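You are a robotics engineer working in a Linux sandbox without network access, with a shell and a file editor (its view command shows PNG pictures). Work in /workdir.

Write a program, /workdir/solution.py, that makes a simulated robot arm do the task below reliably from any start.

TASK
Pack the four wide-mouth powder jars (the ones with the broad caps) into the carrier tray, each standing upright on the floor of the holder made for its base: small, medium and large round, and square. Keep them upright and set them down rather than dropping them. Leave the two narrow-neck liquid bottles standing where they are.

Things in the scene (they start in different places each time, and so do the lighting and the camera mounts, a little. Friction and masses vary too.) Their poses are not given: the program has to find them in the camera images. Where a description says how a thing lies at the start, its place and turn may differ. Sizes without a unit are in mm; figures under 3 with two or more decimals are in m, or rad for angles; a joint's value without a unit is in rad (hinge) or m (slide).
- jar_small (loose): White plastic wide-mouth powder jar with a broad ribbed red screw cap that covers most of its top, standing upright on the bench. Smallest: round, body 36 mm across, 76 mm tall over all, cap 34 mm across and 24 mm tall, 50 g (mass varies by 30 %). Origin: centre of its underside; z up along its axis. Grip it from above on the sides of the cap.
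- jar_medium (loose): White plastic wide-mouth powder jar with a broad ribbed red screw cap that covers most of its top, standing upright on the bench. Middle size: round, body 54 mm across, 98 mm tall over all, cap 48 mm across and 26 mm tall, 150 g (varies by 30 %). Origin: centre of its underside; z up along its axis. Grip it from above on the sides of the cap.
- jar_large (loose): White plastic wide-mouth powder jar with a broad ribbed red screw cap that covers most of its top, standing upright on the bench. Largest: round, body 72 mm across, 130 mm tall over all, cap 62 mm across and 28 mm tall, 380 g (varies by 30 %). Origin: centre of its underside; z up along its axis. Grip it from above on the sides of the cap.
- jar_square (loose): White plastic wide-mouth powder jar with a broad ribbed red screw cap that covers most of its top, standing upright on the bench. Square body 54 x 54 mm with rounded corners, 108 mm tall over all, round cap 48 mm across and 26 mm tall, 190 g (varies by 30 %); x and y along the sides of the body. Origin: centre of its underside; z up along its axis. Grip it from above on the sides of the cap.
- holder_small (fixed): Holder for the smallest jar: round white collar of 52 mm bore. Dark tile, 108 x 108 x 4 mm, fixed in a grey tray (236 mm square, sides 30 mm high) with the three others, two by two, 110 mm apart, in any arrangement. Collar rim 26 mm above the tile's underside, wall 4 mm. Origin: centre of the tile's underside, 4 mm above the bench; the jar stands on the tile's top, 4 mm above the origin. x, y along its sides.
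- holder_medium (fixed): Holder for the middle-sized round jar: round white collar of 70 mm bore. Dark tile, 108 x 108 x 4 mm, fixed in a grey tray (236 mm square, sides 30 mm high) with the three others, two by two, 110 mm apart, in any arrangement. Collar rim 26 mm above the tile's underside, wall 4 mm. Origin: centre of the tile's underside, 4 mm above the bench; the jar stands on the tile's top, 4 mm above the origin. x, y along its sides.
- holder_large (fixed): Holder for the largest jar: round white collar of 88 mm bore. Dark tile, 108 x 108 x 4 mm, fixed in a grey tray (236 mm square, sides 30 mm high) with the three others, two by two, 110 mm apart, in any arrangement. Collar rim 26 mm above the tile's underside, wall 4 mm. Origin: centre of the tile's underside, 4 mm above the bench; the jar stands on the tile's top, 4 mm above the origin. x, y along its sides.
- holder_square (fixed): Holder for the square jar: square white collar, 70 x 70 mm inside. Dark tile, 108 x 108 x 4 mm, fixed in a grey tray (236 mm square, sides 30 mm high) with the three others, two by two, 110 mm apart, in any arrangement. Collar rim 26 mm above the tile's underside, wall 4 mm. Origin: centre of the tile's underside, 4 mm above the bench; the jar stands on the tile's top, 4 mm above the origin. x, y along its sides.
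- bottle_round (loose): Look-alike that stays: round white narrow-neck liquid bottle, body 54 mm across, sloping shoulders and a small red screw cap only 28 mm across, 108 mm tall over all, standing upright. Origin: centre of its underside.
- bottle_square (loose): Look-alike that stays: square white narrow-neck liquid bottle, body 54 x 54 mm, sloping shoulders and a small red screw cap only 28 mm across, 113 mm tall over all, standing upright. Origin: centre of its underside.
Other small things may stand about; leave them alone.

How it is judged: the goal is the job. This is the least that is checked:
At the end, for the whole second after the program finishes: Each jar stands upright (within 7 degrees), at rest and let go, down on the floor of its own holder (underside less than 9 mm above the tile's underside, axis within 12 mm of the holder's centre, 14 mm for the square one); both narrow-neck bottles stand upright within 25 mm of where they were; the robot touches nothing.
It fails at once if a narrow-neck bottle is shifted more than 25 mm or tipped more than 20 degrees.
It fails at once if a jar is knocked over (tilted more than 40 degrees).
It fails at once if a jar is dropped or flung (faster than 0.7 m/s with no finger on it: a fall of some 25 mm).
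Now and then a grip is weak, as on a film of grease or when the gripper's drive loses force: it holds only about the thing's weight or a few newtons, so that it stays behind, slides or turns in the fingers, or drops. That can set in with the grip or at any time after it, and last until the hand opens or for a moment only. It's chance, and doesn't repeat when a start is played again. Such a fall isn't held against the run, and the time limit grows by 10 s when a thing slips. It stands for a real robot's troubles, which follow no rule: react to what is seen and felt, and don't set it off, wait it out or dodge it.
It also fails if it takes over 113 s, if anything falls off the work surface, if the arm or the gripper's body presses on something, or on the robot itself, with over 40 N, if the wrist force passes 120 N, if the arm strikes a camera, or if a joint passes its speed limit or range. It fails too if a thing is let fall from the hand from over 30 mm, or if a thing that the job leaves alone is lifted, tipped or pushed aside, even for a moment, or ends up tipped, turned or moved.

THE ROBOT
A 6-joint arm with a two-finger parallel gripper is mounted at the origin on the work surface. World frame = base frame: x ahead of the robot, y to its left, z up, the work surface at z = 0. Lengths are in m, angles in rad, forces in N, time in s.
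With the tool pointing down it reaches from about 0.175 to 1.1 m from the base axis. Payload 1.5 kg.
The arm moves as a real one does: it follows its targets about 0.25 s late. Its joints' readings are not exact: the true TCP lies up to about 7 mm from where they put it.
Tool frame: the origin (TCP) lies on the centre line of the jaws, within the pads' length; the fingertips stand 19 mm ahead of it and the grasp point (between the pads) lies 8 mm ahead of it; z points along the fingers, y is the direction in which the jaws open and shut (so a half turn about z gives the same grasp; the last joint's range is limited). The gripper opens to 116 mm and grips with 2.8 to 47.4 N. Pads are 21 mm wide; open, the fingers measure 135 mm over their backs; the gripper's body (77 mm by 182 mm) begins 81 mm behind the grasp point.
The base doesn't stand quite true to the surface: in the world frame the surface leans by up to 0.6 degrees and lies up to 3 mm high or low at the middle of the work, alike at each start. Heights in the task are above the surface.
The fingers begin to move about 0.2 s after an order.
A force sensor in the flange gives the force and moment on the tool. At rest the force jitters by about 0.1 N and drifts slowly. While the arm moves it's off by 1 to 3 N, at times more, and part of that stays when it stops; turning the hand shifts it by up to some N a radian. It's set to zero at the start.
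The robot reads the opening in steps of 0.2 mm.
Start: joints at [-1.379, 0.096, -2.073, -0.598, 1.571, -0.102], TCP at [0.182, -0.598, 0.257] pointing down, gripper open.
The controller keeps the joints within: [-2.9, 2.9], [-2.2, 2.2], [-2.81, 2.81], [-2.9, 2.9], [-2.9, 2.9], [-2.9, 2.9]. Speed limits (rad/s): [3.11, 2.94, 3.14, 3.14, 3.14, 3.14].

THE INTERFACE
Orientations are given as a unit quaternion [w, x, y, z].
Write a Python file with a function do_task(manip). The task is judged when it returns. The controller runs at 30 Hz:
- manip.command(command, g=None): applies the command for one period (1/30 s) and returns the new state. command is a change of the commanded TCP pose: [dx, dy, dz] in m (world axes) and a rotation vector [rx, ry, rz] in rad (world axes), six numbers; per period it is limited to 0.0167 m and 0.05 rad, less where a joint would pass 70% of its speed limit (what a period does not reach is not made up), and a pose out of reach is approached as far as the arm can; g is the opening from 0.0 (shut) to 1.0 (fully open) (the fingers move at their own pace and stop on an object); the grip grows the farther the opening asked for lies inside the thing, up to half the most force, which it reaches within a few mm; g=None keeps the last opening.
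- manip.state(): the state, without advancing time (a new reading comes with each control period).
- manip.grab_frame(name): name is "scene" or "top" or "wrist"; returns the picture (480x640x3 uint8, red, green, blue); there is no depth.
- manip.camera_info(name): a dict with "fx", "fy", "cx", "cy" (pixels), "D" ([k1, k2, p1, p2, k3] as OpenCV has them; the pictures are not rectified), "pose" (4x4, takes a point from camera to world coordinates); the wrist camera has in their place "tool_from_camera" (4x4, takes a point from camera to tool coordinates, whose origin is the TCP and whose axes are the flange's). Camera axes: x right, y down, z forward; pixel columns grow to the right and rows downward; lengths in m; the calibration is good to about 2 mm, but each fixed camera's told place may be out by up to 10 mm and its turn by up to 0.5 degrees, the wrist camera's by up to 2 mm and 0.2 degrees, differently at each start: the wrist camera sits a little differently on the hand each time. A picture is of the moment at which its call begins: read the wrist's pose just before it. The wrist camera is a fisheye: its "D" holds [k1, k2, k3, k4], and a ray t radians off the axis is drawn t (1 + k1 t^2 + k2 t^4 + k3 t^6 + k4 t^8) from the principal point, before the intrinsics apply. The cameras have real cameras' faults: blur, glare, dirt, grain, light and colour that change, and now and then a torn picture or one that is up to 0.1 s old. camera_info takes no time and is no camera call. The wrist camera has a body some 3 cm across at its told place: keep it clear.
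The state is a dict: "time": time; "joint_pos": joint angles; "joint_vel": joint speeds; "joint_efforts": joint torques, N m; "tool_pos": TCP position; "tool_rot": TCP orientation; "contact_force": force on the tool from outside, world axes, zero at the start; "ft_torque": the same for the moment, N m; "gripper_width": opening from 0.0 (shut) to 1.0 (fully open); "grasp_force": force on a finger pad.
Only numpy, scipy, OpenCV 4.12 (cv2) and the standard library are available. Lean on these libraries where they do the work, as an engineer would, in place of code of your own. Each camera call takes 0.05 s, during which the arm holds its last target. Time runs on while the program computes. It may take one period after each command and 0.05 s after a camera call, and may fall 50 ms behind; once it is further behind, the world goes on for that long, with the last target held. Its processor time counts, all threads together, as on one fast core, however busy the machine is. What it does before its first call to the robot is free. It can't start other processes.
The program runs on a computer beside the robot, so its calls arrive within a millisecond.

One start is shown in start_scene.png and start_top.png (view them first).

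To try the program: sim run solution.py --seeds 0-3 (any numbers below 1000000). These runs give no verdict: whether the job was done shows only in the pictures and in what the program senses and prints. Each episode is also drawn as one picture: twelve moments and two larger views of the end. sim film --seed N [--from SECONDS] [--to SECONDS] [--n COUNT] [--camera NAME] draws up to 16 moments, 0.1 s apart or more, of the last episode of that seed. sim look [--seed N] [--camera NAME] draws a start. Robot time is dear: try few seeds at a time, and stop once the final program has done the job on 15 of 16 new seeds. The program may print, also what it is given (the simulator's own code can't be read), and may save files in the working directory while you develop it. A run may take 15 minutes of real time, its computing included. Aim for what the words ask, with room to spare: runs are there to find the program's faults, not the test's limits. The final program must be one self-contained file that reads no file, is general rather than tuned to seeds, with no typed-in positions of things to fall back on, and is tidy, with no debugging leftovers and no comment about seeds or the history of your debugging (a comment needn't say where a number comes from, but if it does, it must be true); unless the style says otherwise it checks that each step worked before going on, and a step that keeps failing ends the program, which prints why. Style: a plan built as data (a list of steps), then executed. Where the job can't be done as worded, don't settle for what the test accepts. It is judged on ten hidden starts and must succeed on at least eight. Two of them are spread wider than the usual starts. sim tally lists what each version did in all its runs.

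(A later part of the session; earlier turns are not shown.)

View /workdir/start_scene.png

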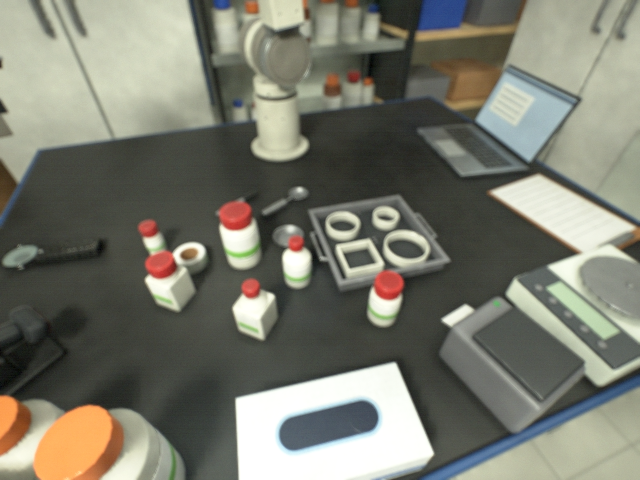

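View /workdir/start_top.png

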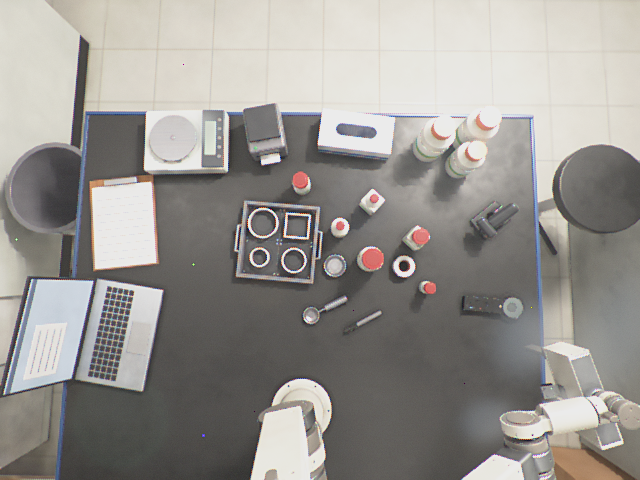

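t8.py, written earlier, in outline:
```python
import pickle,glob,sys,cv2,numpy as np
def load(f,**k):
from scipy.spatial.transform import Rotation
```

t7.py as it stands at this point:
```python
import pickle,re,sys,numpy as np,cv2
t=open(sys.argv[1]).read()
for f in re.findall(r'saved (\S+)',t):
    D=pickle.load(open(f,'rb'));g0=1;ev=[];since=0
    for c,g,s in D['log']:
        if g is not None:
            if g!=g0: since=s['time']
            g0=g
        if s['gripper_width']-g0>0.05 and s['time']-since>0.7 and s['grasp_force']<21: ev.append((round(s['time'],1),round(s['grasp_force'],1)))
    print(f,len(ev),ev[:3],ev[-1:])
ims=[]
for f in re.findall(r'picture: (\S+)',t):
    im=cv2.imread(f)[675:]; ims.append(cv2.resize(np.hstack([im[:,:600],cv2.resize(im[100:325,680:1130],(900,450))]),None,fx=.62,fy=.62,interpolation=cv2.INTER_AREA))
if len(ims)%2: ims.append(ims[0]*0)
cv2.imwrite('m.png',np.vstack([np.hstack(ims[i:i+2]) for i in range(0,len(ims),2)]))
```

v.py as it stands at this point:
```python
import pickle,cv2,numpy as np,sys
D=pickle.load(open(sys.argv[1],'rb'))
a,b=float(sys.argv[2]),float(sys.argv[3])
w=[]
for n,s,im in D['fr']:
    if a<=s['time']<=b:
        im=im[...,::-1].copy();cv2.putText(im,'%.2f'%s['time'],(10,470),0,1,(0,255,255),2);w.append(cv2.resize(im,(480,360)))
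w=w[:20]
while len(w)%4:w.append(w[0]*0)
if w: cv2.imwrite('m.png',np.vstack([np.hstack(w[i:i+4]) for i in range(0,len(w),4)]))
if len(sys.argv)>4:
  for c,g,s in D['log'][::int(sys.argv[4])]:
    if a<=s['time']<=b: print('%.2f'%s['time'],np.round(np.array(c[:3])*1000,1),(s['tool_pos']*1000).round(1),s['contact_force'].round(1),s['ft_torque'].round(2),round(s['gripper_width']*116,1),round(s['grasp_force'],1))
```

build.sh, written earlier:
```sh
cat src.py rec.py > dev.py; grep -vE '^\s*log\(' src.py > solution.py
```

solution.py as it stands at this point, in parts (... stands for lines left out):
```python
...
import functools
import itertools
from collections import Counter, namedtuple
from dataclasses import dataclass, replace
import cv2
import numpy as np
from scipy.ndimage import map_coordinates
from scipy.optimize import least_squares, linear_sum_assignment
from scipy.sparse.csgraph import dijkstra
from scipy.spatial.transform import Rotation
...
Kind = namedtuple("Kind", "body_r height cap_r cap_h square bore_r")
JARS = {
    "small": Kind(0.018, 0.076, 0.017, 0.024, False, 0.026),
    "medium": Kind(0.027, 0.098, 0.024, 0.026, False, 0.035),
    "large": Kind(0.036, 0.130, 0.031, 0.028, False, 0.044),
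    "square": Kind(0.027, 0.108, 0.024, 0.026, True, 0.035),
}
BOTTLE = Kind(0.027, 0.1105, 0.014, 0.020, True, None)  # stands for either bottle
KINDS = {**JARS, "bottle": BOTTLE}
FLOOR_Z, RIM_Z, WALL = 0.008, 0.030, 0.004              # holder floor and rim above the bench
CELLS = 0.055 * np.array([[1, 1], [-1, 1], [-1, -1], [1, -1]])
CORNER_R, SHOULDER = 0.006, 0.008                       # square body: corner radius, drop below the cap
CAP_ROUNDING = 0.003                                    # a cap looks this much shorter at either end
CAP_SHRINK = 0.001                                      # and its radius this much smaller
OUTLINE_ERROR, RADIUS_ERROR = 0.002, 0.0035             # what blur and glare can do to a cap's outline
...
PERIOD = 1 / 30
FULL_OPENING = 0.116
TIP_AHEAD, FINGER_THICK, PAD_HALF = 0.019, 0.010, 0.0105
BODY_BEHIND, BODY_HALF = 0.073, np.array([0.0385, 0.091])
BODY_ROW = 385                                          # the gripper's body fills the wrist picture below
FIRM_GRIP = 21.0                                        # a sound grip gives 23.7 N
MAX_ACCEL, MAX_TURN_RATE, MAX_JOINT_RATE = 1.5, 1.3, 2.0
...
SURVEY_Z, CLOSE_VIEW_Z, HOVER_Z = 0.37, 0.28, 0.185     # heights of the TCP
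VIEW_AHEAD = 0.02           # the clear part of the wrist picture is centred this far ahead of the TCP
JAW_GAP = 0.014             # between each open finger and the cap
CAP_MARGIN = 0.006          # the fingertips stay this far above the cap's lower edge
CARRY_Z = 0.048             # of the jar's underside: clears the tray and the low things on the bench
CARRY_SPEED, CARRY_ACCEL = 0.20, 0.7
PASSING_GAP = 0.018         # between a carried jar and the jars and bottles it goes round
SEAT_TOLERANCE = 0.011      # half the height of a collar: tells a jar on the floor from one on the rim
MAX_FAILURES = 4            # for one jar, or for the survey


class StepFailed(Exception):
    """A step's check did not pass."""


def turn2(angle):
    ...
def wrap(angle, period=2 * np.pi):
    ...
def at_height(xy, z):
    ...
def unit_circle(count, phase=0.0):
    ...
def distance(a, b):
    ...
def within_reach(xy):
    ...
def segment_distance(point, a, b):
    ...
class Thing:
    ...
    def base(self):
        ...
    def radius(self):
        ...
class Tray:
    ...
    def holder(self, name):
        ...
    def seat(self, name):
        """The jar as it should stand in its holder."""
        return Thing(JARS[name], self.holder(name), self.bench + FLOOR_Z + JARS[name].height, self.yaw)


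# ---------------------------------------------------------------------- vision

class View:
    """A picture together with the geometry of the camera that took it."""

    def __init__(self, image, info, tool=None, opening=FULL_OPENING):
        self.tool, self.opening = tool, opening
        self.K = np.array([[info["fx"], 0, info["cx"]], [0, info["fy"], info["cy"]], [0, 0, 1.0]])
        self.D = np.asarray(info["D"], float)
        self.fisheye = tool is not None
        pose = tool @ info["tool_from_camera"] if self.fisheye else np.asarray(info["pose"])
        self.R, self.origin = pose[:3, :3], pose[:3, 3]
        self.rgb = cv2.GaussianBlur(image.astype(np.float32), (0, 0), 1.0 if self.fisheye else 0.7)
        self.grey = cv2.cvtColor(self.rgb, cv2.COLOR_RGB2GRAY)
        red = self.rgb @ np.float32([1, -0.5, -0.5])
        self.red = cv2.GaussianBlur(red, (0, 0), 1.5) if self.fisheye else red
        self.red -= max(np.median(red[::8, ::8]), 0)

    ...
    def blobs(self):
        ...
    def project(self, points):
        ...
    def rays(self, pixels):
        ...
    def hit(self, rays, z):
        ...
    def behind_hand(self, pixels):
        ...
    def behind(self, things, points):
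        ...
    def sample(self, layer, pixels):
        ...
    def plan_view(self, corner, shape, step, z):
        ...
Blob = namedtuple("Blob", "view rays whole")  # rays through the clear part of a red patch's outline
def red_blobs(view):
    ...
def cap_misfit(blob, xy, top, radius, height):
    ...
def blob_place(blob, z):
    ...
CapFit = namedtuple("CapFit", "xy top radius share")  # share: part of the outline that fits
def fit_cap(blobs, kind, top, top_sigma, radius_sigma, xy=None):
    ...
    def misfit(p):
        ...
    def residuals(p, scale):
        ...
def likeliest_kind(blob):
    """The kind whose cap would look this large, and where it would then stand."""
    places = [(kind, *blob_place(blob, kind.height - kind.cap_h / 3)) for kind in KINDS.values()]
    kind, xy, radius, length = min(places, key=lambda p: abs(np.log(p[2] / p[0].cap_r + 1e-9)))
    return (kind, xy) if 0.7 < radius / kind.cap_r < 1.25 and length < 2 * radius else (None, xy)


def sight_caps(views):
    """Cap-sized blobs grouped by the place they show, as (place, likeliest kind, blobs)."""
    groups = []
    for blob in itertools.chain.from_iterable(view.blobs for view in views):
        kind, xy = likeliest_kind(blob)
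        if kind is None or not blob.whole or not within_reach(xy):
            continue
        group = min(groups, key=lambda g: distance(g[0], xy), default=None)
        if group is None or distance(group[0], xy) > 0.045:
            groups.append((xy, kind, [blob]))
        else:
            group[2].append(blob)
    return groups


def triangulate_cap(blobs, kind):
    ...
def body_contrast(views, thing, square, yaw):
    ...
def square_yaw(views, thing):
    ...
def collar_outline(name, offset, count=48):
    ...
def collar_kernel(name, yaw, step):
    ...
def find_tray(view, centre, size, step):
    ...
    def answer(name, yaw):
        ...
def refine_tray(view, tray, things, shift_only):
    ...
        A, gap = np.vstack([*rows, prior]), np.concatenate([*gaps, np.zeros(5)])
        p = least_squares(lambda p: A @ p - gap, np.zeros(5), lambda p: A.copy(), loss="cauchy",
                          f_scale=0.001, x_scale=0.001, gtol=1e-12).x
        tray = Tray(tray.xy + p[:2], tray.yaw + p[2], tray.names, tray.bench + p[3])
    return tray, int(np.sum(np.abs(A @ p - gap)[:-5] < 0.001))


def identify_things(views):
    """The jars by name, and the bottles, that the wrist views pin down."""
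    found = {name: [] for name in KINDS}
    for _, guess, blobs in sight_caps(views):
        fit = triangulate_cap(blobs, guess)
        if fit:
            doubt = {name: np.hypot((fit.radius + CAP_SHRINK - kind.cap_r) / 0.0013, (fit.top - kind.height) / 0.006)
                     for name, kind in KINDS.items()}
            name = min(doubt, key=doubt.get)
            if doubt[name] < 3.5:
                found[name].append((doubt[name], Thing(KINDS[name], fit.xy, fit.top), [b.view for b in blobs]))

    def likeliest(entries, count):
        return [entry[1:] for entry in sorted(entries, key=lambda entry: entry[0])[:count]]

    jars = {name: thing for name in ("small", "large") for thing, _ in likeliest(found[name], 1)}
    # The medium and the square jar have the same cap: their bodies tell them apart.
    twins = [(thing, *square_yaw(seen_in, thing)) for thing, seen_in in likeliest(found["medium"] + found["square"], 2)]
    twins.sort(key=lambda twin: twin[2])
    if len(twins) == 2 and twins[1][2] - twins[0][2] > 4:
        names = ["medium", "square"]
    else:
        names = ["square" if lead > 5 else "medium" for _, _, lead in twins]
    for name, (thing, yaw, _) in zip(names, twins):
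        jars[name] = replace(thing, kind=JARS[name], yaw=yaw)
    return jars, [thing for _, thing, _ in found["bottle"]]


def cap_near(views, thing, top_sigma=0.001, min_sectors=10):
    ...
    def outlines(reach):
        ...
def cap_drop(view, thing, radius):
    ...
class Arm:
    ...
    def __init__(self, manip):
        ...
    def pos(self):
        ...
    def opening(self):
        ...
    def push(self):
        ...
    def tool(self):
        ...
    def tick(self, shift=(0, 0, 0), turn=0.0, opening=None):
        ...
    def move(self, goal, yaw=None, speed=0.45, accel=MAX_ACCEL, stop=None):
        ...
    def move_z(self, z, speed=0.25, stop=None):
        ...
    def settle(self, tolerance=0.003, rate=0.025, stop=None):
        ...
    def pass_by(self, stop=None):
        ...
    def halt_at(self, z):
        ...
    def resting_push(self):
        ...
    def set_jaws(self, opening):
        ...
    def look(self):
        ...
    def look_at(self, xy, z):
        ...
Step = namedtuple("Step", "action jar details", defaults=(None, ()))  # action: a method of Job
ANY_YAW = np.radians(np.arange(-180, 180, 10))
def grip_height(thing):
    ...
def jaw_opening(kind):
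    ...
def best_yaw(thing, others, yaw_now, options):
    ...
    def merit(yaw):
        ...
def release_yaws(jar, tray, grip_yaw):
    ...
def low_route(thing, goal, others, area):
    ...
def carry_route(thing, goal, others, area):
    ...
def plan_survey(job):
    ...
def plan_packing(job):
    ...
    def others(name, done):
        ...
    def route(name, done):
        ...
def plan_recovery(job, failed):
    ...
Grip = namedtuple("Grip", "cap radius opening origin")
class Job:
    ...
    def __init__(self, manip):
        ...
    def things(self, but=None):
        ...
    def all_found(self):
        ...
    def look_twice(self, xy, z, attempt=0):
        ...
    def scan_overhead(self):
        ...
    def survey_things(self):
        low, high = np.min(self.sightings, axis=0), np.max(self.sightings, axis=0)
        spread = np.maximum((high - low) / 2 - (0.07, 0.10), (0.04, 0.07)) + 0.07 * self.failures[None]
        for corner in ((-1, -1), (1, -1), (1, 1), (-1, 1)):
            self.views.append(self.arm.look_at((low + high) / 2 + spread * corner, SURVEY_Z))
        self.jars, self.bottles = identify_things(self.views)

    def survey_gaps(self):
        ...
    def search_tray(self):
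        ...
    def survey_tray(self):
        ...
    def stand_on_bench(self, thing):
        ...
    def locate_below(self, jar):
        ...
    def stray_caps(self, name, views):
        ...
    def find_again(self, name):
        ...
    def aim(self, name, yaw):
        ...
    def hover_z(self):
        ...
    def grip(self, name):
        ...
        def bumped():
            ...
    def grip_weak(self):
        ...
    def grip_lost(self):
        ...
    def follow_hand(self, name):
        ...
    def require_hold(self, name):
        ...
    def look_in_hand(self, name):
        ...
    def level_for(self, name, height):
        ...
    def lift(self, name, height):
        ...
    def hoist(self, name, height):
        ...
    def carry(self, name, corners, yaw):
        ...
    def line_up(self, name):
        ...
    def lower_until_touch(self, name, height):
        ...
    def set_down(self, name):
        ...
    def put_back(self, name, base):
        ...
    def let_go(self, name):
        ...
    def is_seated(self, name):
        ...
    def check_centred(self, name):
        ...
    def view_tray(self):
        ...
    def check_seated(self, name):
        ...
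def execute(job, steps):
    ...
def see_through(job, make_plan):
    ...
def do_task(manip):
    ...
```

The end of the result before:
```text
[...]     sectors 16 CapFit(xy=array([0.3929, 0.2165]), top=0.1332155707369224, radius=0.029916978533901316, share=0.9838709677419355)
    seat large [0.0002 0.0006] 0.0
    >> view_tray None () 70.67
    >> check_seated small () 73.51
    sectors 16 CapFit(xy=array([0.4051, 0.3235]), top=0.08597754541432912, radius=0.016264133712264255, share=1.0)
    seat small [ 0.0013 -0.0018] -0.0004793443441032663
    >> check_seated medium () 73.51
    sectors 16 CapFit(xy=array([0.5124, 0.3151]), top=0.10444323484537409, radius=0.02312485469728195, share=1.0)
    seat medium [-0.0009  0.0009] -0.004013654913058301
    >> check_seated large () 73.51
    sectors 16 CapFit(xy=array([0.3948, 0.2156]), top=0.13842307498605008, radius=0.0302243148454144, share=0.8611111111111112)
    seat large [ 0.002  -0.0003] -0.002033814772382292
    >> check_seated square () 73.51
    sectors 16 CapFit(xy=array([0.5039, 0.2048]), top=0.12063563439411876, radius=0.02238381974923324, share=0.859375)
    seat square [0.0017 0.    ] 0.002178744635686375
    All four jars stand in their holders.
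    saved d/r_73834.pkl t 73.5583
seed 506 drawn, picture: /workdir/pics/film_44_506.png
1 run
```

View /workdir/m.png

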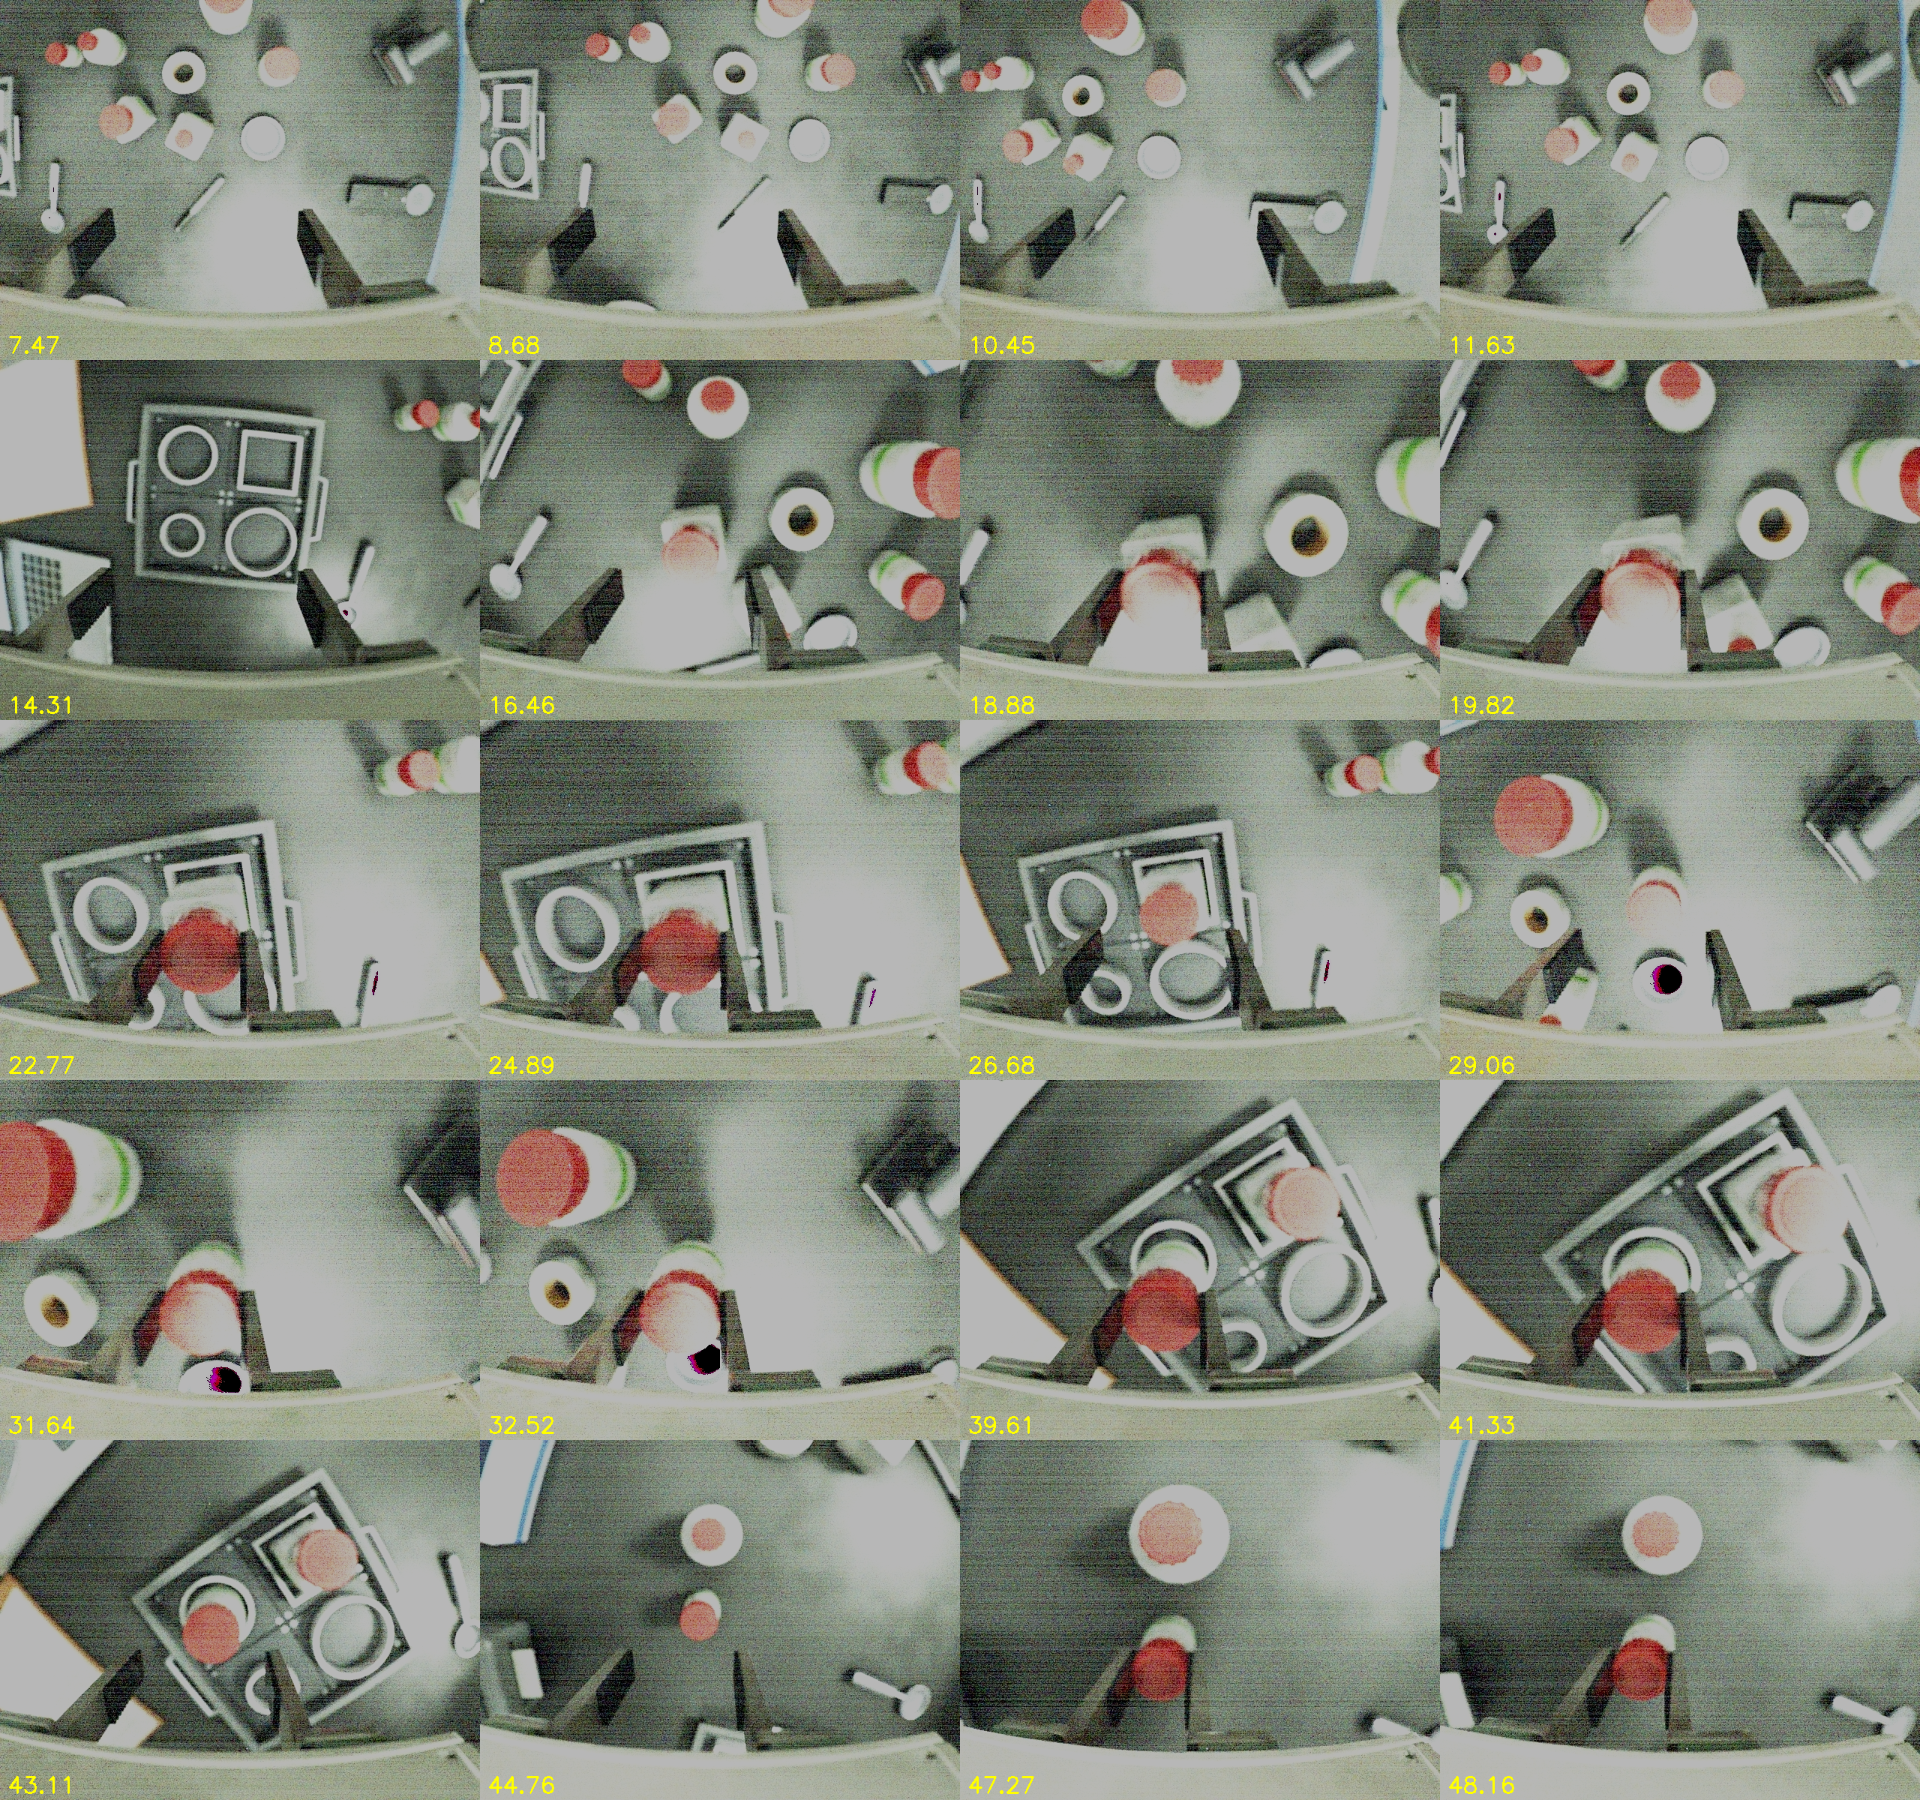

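```bash
cd /workdir; cp src.py src_mid.py; python3 - <<'E'
s=open('src.py').read()
def rep(x,y):
    global s
    assert s.count(x)==1,(s.count(x),x)
    s=s.replace(x,y)
rep('''        self.grey = cv2.cvtColor(self.rgb, cv2.COLOR_RGB2GRAY)
''','''        tint = np.median(self.rgb[:BODY_ROW:8, ::8], axis=(0, 1))  # most of the picture is grey bench
        if 2 * tint[0] > tint[1] + tint[2]:                        # warm light would make white look red
            self.rgb *= tint.mean() / np.maximum(tint, 1)
        self.grey = cv2.cvtColor(self.rgb, cv2.COLOR_RGB2GRAY)
''')
rep("        self.red -= max(np.median(red[::8, ::8]), 0)\n","")
open('src.py','w').write(s)
E
cat > t10.py <<'E'
from t8 import *
DS={f:pickle.load(open(f,'rb')) for f in sorted(glob.glob('d/r_*'))}
print([np.median(D['fr'][4][2][:385],(0,1)).astype(int).tolist() for D in DS.values()])
for cast in ((1,1,1),(1.12,1,.86),(1.1,.95,1.0),(.88,1,1.12)):
  for nm,g in [('mid',load('src_mid.py')),('new',load('src.py'))]:
    out=[];tp=[]
    for f,D in DS.items():
        W=[x for x in D['fr'] if x[0]=='wrist' and x[1]['tool_pos'][2]>0.35]
        V=[g['View'](np.clip(x[2]*np.array(cast),0,255),D['info']['wrist'],T(x[1])) for x in W]
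        j,b=g['identify_things'](V); out.append(len(j)+len(b))
        tp.append(len(g['sight_caps']([g['View'](np.clip(np.median([x[2] for x in D['fr'][:3]],0)*np.array(cast),0,255),D['info']['top'])])))
    print(cast,nm,*out,'| top',*tp)
E
python3 t10.py
```

```text
[[53, 52, 53], [42, 45, 40], [67, 79, 91], [62, 61, 62], [46, 46, 48], [75, 75, 76], [78, 82, 86], [96, 94, 98], [48, 51, 53], [53, 58, 61], [62, 65, 62], [36, 46, 52], [60, 64, 66], [44, 41, 38], [47, 48, 44], [127, 138, 124], [62, 65, 69], [76, 76, 79], [46, 49, 48], [57, 58, 52]]
(1, 1, 1) mid 6 5 6 6 6 6 6 6 6 6 6 6 6 6 6 6 6 6 6 6 | top 6 6 6 6 6 6 6 6 6 6 6 6 6 7 5 6 6 6 6 6
(1, 1, 1) new 6 5 6 6 6 6 6 6 6 6 6 6 6 6 6 6 6 6 6 6 | top 6 6 6 6 6 6 6 6 6 6 6 6 6 7 5 6 6 6 6 6
(1.12, 1, 0.86) mid 6 3 4 6 5 4 5 6 6 6 5 6 6 4 6 2 5 4 5 5 | top 6 6 6 6 6 5 6 5 6 6 6 6 6 6 6 5 6 6 6 6
(1.12, 1, 0.86) new 6 6 4 6 6 6 6 6 6 6 6 6 6 6 6 6 6 6 6 6 | top 6 6 6 6 6 6 6 6 6 6 6 6 6 7 6 6 6 6 6 6
(1.1, 0.95, 1.0) mid 6 5 6 6 6 6 6 6 6 6 6 6 6 6 6 6 6 5 6 6 | top 11 6 8 11 6 6 7 12 8 7 9 7 6 11 10 6 7 10 9 7
(1.1, 0.95, 1.0) new 6 6 6 6 6 6 6 6 6 6 6 6 6 6 6 6 6 6 6 6 | top 6 6 6 6 6 6 6 6 6 6 6 6 6 6 6 6 6 6 6 6
(0.88, 1, 1.12) mid 6 6 6 6 6 6 6 6 6 6 6 6 6 6 6 2 6 5 6 6 | top 6 6 6 6 6 6 6 6 6 6 6 6 6 6 3 6 6 6 6 6
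(0.88, 1, 1.12) new 6 6 6 6 6 6 6 6 6 6 6 6 6 6 6 2 6 5 6 6 | top 6 6 6 6 6 6 6 6 6 6 6 6 6 6 3 6 6 6 6 6
```

```bash
cd /workdir; cp src.py src_mid.py; python3 - <<'E'
s=open('src.py').read()
def rep(x,y):
    global s
    assert s.count(x)==1,(s.count(x),x)
    s=s.replace(x,y)
i=s.index("        tint = np.median"); j=s.index("        self.grey = cv2.cvt")
s=s[:i]+"        self.rgb = remove_warm_tint(self.rgb)\n"+s[j:]
rep('''        self.rgb = cv2.GaussianBlur(image.astype(np.float32), (0, 0), 1.0 if self.fisheye else 0.7)
        self.rgb = remove_warm_tint(self.rgb)
''','''        self.rgb = remove_warm_tint(cv2.GaussianBlur(np.float32(image), (0, 0), 1.0 if self.fisheye else 0.7))
''')
rep('''class View:''','''def remove_warm_tint(rgb):
    """Balance the colours if the light makes the grey bench or the white things look reddish."""
    pixels = rgb[:BODY_ROW:4, ::4].reshape(-1, 3)
    whites = pixels[pixels[:, 1] >= np.percentile(pixels[:, 1], 96)]
    tints = [np.median(part, axis=0) + 1 for part in (pixels, whites)]
    tint = max(tints, key=lambda t: t[0] / t.mean())
    return rgb * (tint.mean() / tint) if tint[0] > tint.mean() else rgb


class View:''')
open('src.py','w').write(s)
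E
python3 t10.py | grep new; sh build.sh
```

```text
(1, 1, 1) new 6 5 6 6 6 6 6 6 6 6 6 6 6 6 6 6 6 6 6 6 | top 6 6 6 6 6 6 6 6 6 6 6 6 6 7 5 6 6 6 6 6
(1.12, 1, 0.86) new 6 5 6 6 6 6 6 6 6 6 6 6 6 6 6 6 6 6 6 6 | top 6 6 6 6 6 6 6 6 6 6 6 6 6 7 5 6 6 6 6 6
(1.1, 0.95, 1.0) new 6 5 6 6 6 6 6 6 6 6 6 6 6 6 6 6 6 6 6 6 | top 6 6 6 6 6 6 6 6 6 6 6 6 6 7 5 6 6 6 6 6
(0.88, 1, 1.12) new 6 6 6 6 6 6 6 6 6 6 6 6 6 6 6 2 6 5 6 6 | top 6 6 6 6 6 6 6 6 6 6 6 6 6 6 3 6 6 6 6 6
```

```bash
cd /workdir; md5sum solution.py; sim run solution.py --seeds 600-607 > f2.txt; grep -vE "drawn|printed" f2.txt | sed 's/(forces.*limit)//' | cut -c1-170; python3 t7.py f2.txt
```

View /workdir/m.png

```text
80ab858d2759d6ba2fc314df56c8c5ec  solution.py
seed 600: ran (62.91 s, 0.64 s of it while the program computed)
  peaks : {'wrist_N': 17.2, 'joint_speed': 0.51}
    All four jars stand in their holders.
seed 601: ran (61.46 s, 0.62 s of it while the program computed)
  peaks : {'wrist_N': 11.98, 'joint_speed': 0.39}
    All four jars stand in their holders.
seed 602: ran (60.38 s, 0.68 s of it while the program computed)
  peaks : {'wrist_N': 14.94, 'joint_speed': 0.39}
    All four jars stand in their holders.
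seed 603: ran (64.65 s, 0.72 s of it while the program computed)
  peaks : {'wrist_N': 13.03, 'joint_speed': 0.55}
    All four jars stand in their holders.
seed 604: ran (55.83 s, 1.01 s of it while the program computed)
  peaks : {'wrist_N': 14.3, 'joint_speed': 0.27}
    13.6 s: lift (small) failed: the jar slides in the fingers
    23.9 s: lift (small) failed: the grip has gone weak
    34.0 s: lift (small) failed: the jar slides in the fingers
    44.4 s: lift (small) failed: the grip has gone weak
    54.5 s: lift (small) failed: the jar slides in the fingers
    Giving up: lift (small) keeps failing.
seed 605: ran (90.68 s, 1.13 s of it while the program computed)
  peaks : {'wrist_N': 14.81, 'joint_speed': 0.39}
    15.0 s: lift (small) failed: the grip has gone weak
    23.0 s: find_again (small) failed: the jar is not seen standing anywhere along its way; it may have fallen over
    All four jars stand in their holders.
seed 606: ran (69.05 s, 1.12 s of it while the program computed)
  peaks : {'wrist_N': 14.72, 'joint_speed': 0.33}
    All four jars stand in their holders.
seed 607: ran (67.65 s, 0.58 s of it while the program computed)
  peaks : {'wrist_N': 13.34, 'joint_speed': 0.35}
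    All four jars stand in their holders.
8 run
```

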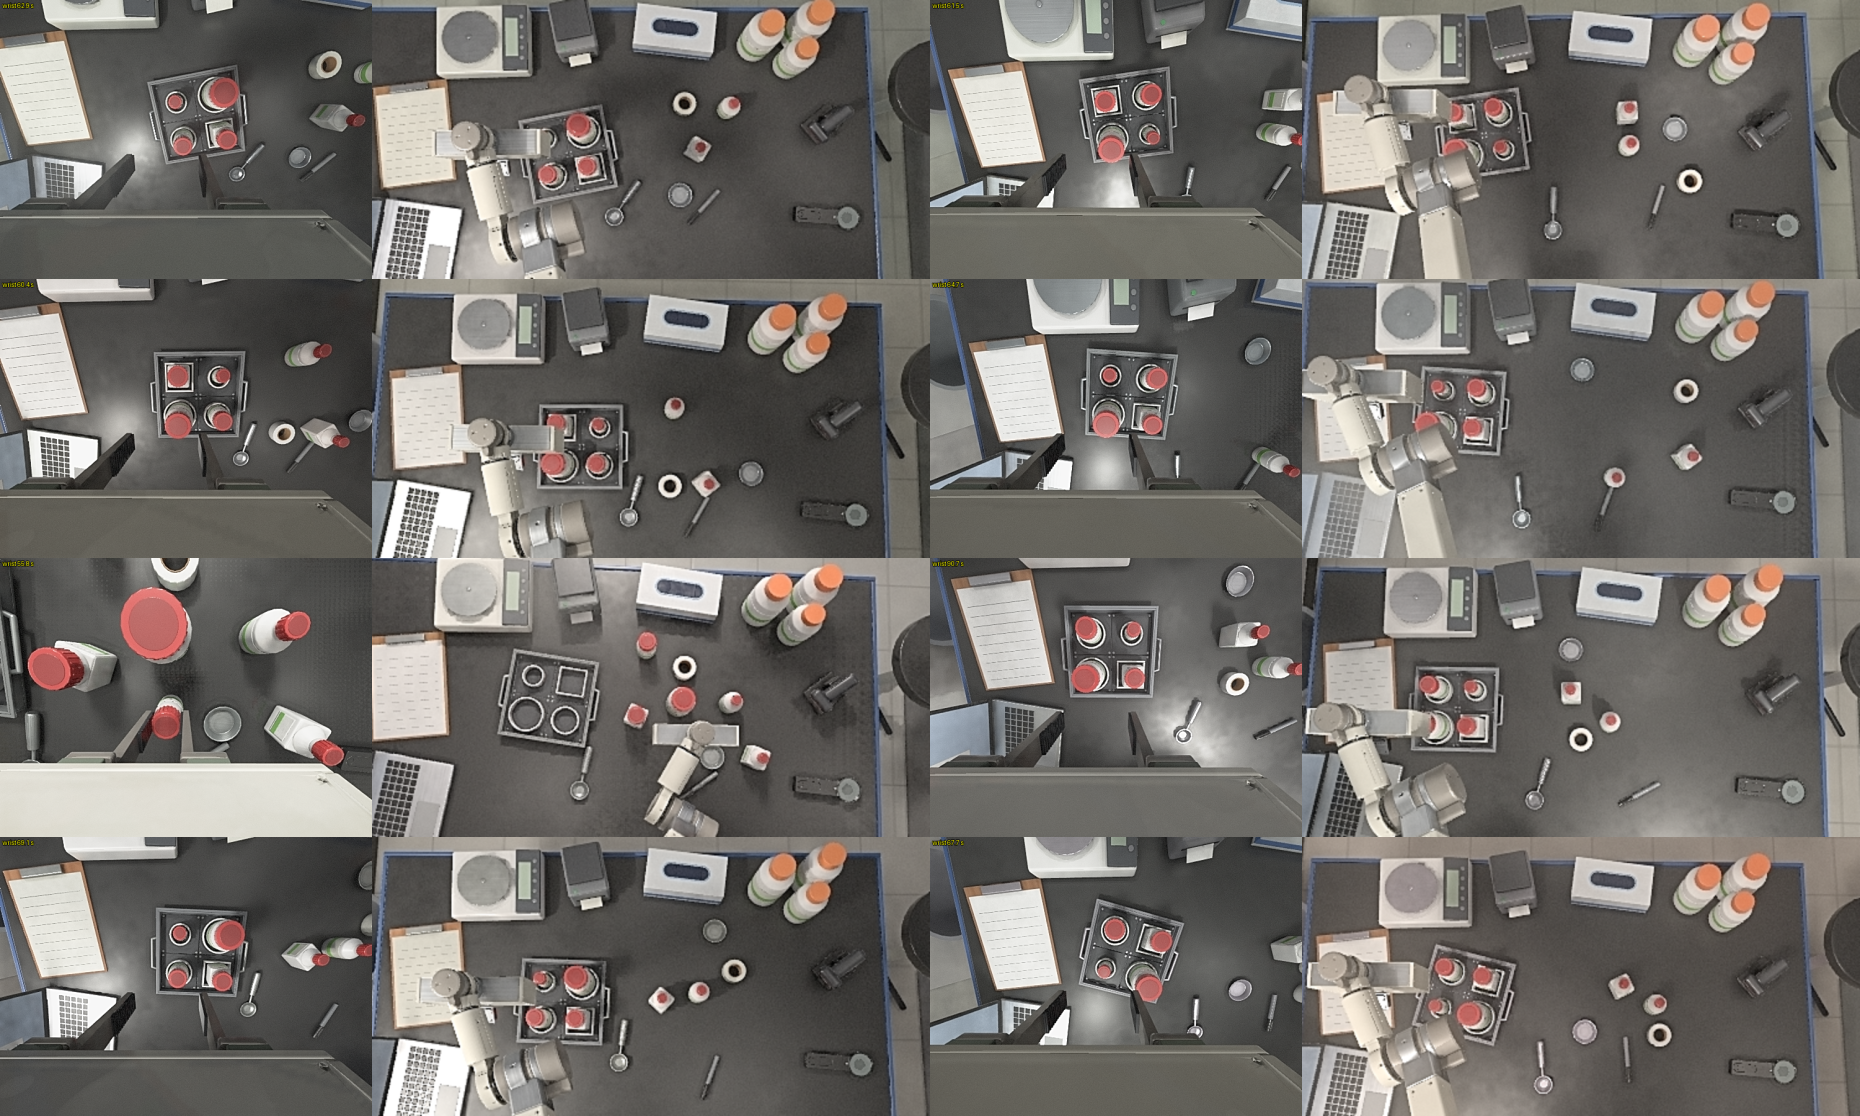

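```bash
cd /workdir; sed 's/MAX_FAILURES = 4/MAX_FAILURES = 2/' dev.py > dev0.py; sim run dev0.py --seeds 604-605 > o9.txt; grep -E "^seed|failed|saved|drop|inhand|sectors|>> (lift|put)|touch" o9.txt | cut -c1-170 | head -70; f=$(grep -o 'd/r_[0-9]*.pkl' o9.txt | head -1); python3 v.py $f 12.2 13.7 1;  python3 v.py $f 9 30
```

View /workdir/m.png

```text
seed 604: ran (36.45 s, 0.78 s of it while the program computed)
    sectors 16 CapFit(xy=array([ 0.4456, -0.1731]), top=0.06932341846784533, radius=0.016367895544384215, share=1.0)
    sectors 9 CapFit(xy=array([ 0.445, -0.173]), top=0.06931148972996719, radius=0.016165631612749472, share=1.0)
    inhand [-0.0006  0.0001]
    >> lift small (0.048,) 12.6
    drop 0.006999999999999984 17.713352879629205
    13.6 s: lift (small) failed: the jar slides in the fingers
    >> put_back small (-0.006693560925028166,) 13.55
    drop -1.214306433183765e-17 18.171450746838367
    touch -0.007035322299082214 9.67289085390653
    sectors 16 CapFit(xy=array([ 0.4464, -0.1749]), top=0.06978834383739425, radius=0.016328255489860995, share=1.0)
    sectors 10 CapFit(xy=array([ 0.4461, -0.175 ]), top=0.06977759496838357, radius=0.016207752748366035, share=1.0)
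    inhand [-0.0003 -0.0001]
    >> lift small (0.048,) 23.78
    drop 0.006999999999999984 17.454994205347546
    24.7 s: lift (small) failed: the jar slides in the fingers
    >> put_back small (-0.006228190021406968,) 24.73
    drop -1.214306433183765e-17 17.37417161662134
    touch -0.007032430248203464 9.50565481364698
    sectors 16 CapFit(xy=array([ 0.4471, -0.1765]), top=0.06975899216881251, radius=0.01622452125510425, share=1.0)
    sectors 9 CapFit(xy=array([ 0.4469, -0.1769]), top=0.06975637933133408, radius=0.016272190102598588, share=1.0)
    inhand [-0.0002 -0.0004]
    >> lift small (0.048,) 35.07
    35.1 s: lift (small) failed: the grip has gone weak
    saved d/r_40602.pkl t 35.15
seed 605: ran (75.25 s, 0.98 s of it while the program computed)
    sectors 16 CapFit(xy=array([ 0.4145, -0.1382]), top=0.07128072408801954, radius=0.01672162724564005, share=1.0)
    sectors 8 CapFit(xy=array([ 0.414 , -0.1386]), top=0.07126561197975934, radius=0.01684970479871393, share=1.0)
    inhand [-0.0005 -0.0004]
    >> lift small (0.048,) 14.96
    drop -1.214306433183765e-17 23.880717360697204
    drop 0.000999999999999987 20.29007510888147
    touch 0.0003645586300311948 9.870010703012722
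    drop -1.214306433183765e-17 18.26213680588083
    sectors 16 CapFit(xy=array([0.5846, 0.2442]), top=0.07913517015439371, radius=0.015947477725221048, share=0.9838709677419355)
    sectors 16 CapFit(xy=array([ 0.4594, -0.3267]), top=0.0926838542038744, radius=0.024055264962419838, share=0.9836065573770492)
    sectors 9 CapFit(xy=array([ 0.4587, -0.3265]), top=0.09262125069354407, radius=0.024027579414812976, share=0.9259259259259259)
    inhand [-0.0007  0.0002]
    >> lift medium (0.048,) 28.59
    drop -1.214306433183765e-17 19.273625408149787
    drop -1.214306433183765e-17 29.867232288285877
    touch -0.00034681815209990086 3.381502399298304
    drop -1.214306433183765e-17 29.522299323576213
    sectors 16 CapFit(xy=array([0.584 , 0.3527]), top=0.10114410432030888, radius=0.02311782960358855, share=1.0)
    sectors 16 CapFit(xy=array([ 0.6023, -0.1391]), top=0.1258421574263948, radius=0.030263710054184486, share=1.0)
    sectors 11 CapFit(xy=array([ 0.6028, -0.1396]), top=0.1258411576550317, radius=0.030570314657660805, share=0.9473684210526315)
    inhand [ 0.0007 -0.0002]
    >> lift large (0.1316950009371344,) 43.76
    drop -1.214306433183765e-17 16.30871736653006
    drop -0.0010000000000000113 28.104740229806964
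    touch -0.00044493282855812 6.62431733698541
    drop -0.0010000000000000113 29.977675459355684
    sectors 16 CapFit(xy=array([0.4749, 0.352 ]), top=0.1331443343925132, radius=0.03007369081283012, share=1.0)
    sectors 16 CapFit(xy=array([ 0.5402, -0.2737]), top=0.10404071192975355, radius=0.02302428020442303, share=1.0)
    sectors 9 CapFit(xy=array([ 0.5402, -0.2738]), top=0.10405802324167318, radius=0.023441196675131615, share=0.9090909090909091)
    inhand [ 0.0001 -0.0001]
    >> lift square (0.048,) 59.23
    drop -1.214306433183765e-17 19.353211011280926
    drop 0.001999999999999986 22.519264466337553
    touch 0.0002923834773662787 10.92811606006143
    drop 0.001999999999999986 21.2630448266046
    sectors 16 CapFit(xy=array([0.4739, 0.2399]), top=0.11115777207872847, radius=0.02314964515415113, share=1.0)
    sectors 16 CapFit(xy=array([0.5863, 0.243 ]), top=0.08900940819757673, radius=0.01606968440133988, share=1.0)
    sectors 16 CapFit(xy=array([0.5867, 0.3518]), top=0.10646536847315766, radius=0.023200647160980407, share=1.0)
    sectors 16 CapFit(xy=array([0.4767, 0.3522]), top=0.13916899880534944, radius=0.029732611612194645, share=0.9913793103448276)
    sectors 16 CapFit(xy=array([0.4753, 0.2413]), top=0.11996124154197185, radius=0.022503844799580622, share=0.9920634920634921)
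    saved d/r_85037.pkl t 73.8417
seed 604 drawn, picture: /workdir/pics/film_54_604.png
seed 605 drawn, picture: /workdir/pics/film_54_605.png
12.20 [0 0 0] [ 446.  -173.6   71.8] [ 3.4 -3.5 -0.1] [0.1  0.1  0.17] 61.9 0.0
12.23 [0 0 0] [ 446.  -173.6   71.7] [ 3.3 -3.2  0. ] [0.1  0.09 0.19] 60.6 0.0
12.27 [0 0 0] [ 446.  -173.6   71.6] [ 3.7 -3.4 -0. ] [0.11 0.11 0.19] 57.6 0.0
12.30 [0 0 0] [ 445.9 -173.6   71.6] [ 3.5 -3.3  0.2] [0.11 0.09 0.19] 54.0 0.0
12.33 [0 0 0] [ 445.9 -173.6   71.5] [ 3.5 -3.6 -0.1] [0.1  0.09 0.21] 50.0 0.0
12.37 [0 0 0] [ 445.9 -173.6   71.4] [ 3.6 -3.5 -0. ] [0.11 0.09 0.19] 45.8 0.0
12.40 [0 0 0] [ 445.9 -173.6   71.4] [ 3.6 -3.3 -0.1] [0.11 0.1  0.19] 41.4 0.0
12.43 [0 0 0] [ 445.9 -173.6   71.4] [ 3.5 -3.1 -0.1] [0.11 0.1  0.2 ] 37.0 0.0
12.47 [0 0 0] [ 445.9 -173.6   71.3] [ 3.8 -3.4 -0.6] [-0.03  0.04  0.18] 32.9 8.8
12.50 [0 0 0] [ 445.9 -173.6   71.3] [ 3.1 -3.1  0.6] [0.14 0.1  0.19] 32.5 23.7
12.53 [0 0 0] [ 445.9 -173.7   71.3] [ 3.4 -3.   1.6] [0.2  0.09 0.18] 32.5 23.7
12.57 [0 0 0] [ 445.8 -173.7   71.3] [ 3.4 -2.9  1.7] [0.2  0.09 0.19] 32.5 23.7
12.60 [0 0 0] [ 445.8 -173.8   71.3] [ 3.4 -2.8  1.7] [0.21 0.07 0.21] 32.5 23.7
12.68 [0.  0.  0.6] [ 445.8 -173.8   71.3] [ 3.8 -2.9  1.7] [0.21 0.08 0.19] 32.5 23.7
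12.72 [0.  0.  1.7] [ 445.8 -173.8   71.3] [ 3.4 -2.7  1.7] [0.21 0.08 0.19] 32.5 23.7
12.75 [0.  0.  2.7] [ 445.8 -173.8   71.3] [ 3.7 -2.7  1.4] [0.23 0.06 0.2 ] 32.5 23.7
12.78 [0.  0.  3.5] [ 445.8 -173.8   71.3] [ 3.5 -2.8  1.7] [0.2  0.08 0.2 ] 32.5 23.7
12.82 [0.  0.  4.1] [ 445.8 -173.8   71.3] [ 3.7 -2.9  1.5] [0.2  0.07 0.21] 32.5 23.7
12.85 [0.  0.  4.5] [ 445.8 -173.9   71.4] [ 3.3 -3.  -1. ] [0.11 0.12 0.19] 32.5 23.7
12.88 [0.  0.  4.8] [ 445.7 -173.8   72. ] [ 3.8 -3.4 -0.8] [0.09 0.05 0.21] 32.5 23.7
12.92 [0.  0.  4.9] [ 445.2 -173.5   73. ] [ 3.3 -3.6 -1.2] [0.12 0.07 0.18] 32.5 23.7
12.95 [0.  0.  4.8] [ 444.6 -173.2   74.6] [ 3.2 -2.7 -1.6] [0.11 0.09 0.18] 32.5 23.7
12.98 [0.  0.  4.5] [ 444.3 -173.    77.1] [ 3.2 -3.3 -1.6] [0.13 0.09 0.18] 32.5 23.7
13.02 [0.  0.  4.1] [ 444.1 -172.9   80.3] [ 4.  -3.3 -1.3] [0.11 0.07 0.18] 32.5 23.7
13.05 [0.  0.  3.5] [ 444.  -172.9   84. ] [ 3.4 -3.1 -0.9] [0.11 0.08 0.2 ] 32.5 23.7
13.08 [0.  0.  2.7] [ 443.9 -172.8   88. ] [ 3.6 -3.4 -1.5] [0.12 0.06 0.2 ] 32.5 23.7
13.12 [0.  0.  1.7] [ 443.7 -172.7   91.8] [ 3.9 -3.2 -0.9] [0.12 0.06 0.21] 32.5 23.7
13.15 [0.  0.  0.6] [ 443.5 -172.6   95.6] [ 3.5 -4.  -0.8] [0.11 0.08 0.18] 32.5 23.7
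13.18 [0 0 0] [ 443.2 -172.4   99.1] [ 3.4 -3.5 -0.9] [0.1  0.08 0.18] 32.5 23.7
13.22 [0 0 0] [ 442.8 -172.2  102.3] [ 3.1 -3.7 -0.3] [0.11 0.08 0.18] 32.5 23.7
13.25 [0 0 0] [ 442.5 -172.   105.1] [ 3.1 -3.4  0.2] [0.1  0.08 0.19] 32.5 23.7
13.28 [0 0 0] [ 442.2 -171.9  107.5] [ 3.1 -2.9 -0.4] [0.12 0.11 0.19] 32.5 23.7
13.32 [0 0 0] [ 442.1 -171.8  109.5] [ 3.5 -2.9 -0.7] [0.14 0.1  0.19] 32.5 23.7
13.35 [0 0 0] [ 442.3 -171.9  111.3] [ 3.2 -3.4 -0.4] [0.13 0.08 0.18] 32.5 23.7
13.38 [0 0 0] [ 442.7 -172.1  112.8] [ 2.9 -3.6 -0.7] [0.13 0.09 0.19] 32.5 23.7
13.42 [0 0 0] [ 443.2 -172.4  114.2] [ 2.9 -2.8 -0.7] [0.12 0.06 0.18] 32.5 23.7
13.45 [0 0 0] [ 443.6 -172.7  115.2] [ 3.1 -3.1 -0.8] [0.1  0.08 0.18] 32.5 23.7
13.48 [0 0 0] [ 444.  -172.9  116.1] [ 3.4 -2.9 -0.8] [0.12 0.07 0.18] 32.5 23.7
13.52 [0 0 0] [ 444.4 -173.1  116.7] [ 3.3 -3.  -1. ] [0.11 0.07 0.18] 32.5 23.7
13.55 [0 0 0] [ 444.6 -173.2  117.2] [ 3.6 -3.1 -0.8] [0.11 0.08 0.17] 32.5 23.7
13.63 [0 0 0] [ 444.9 -173.4  118. ] [ 3.5 -3.  -0.9] [0.11 0.08 0.18] 32.5 23.7
```

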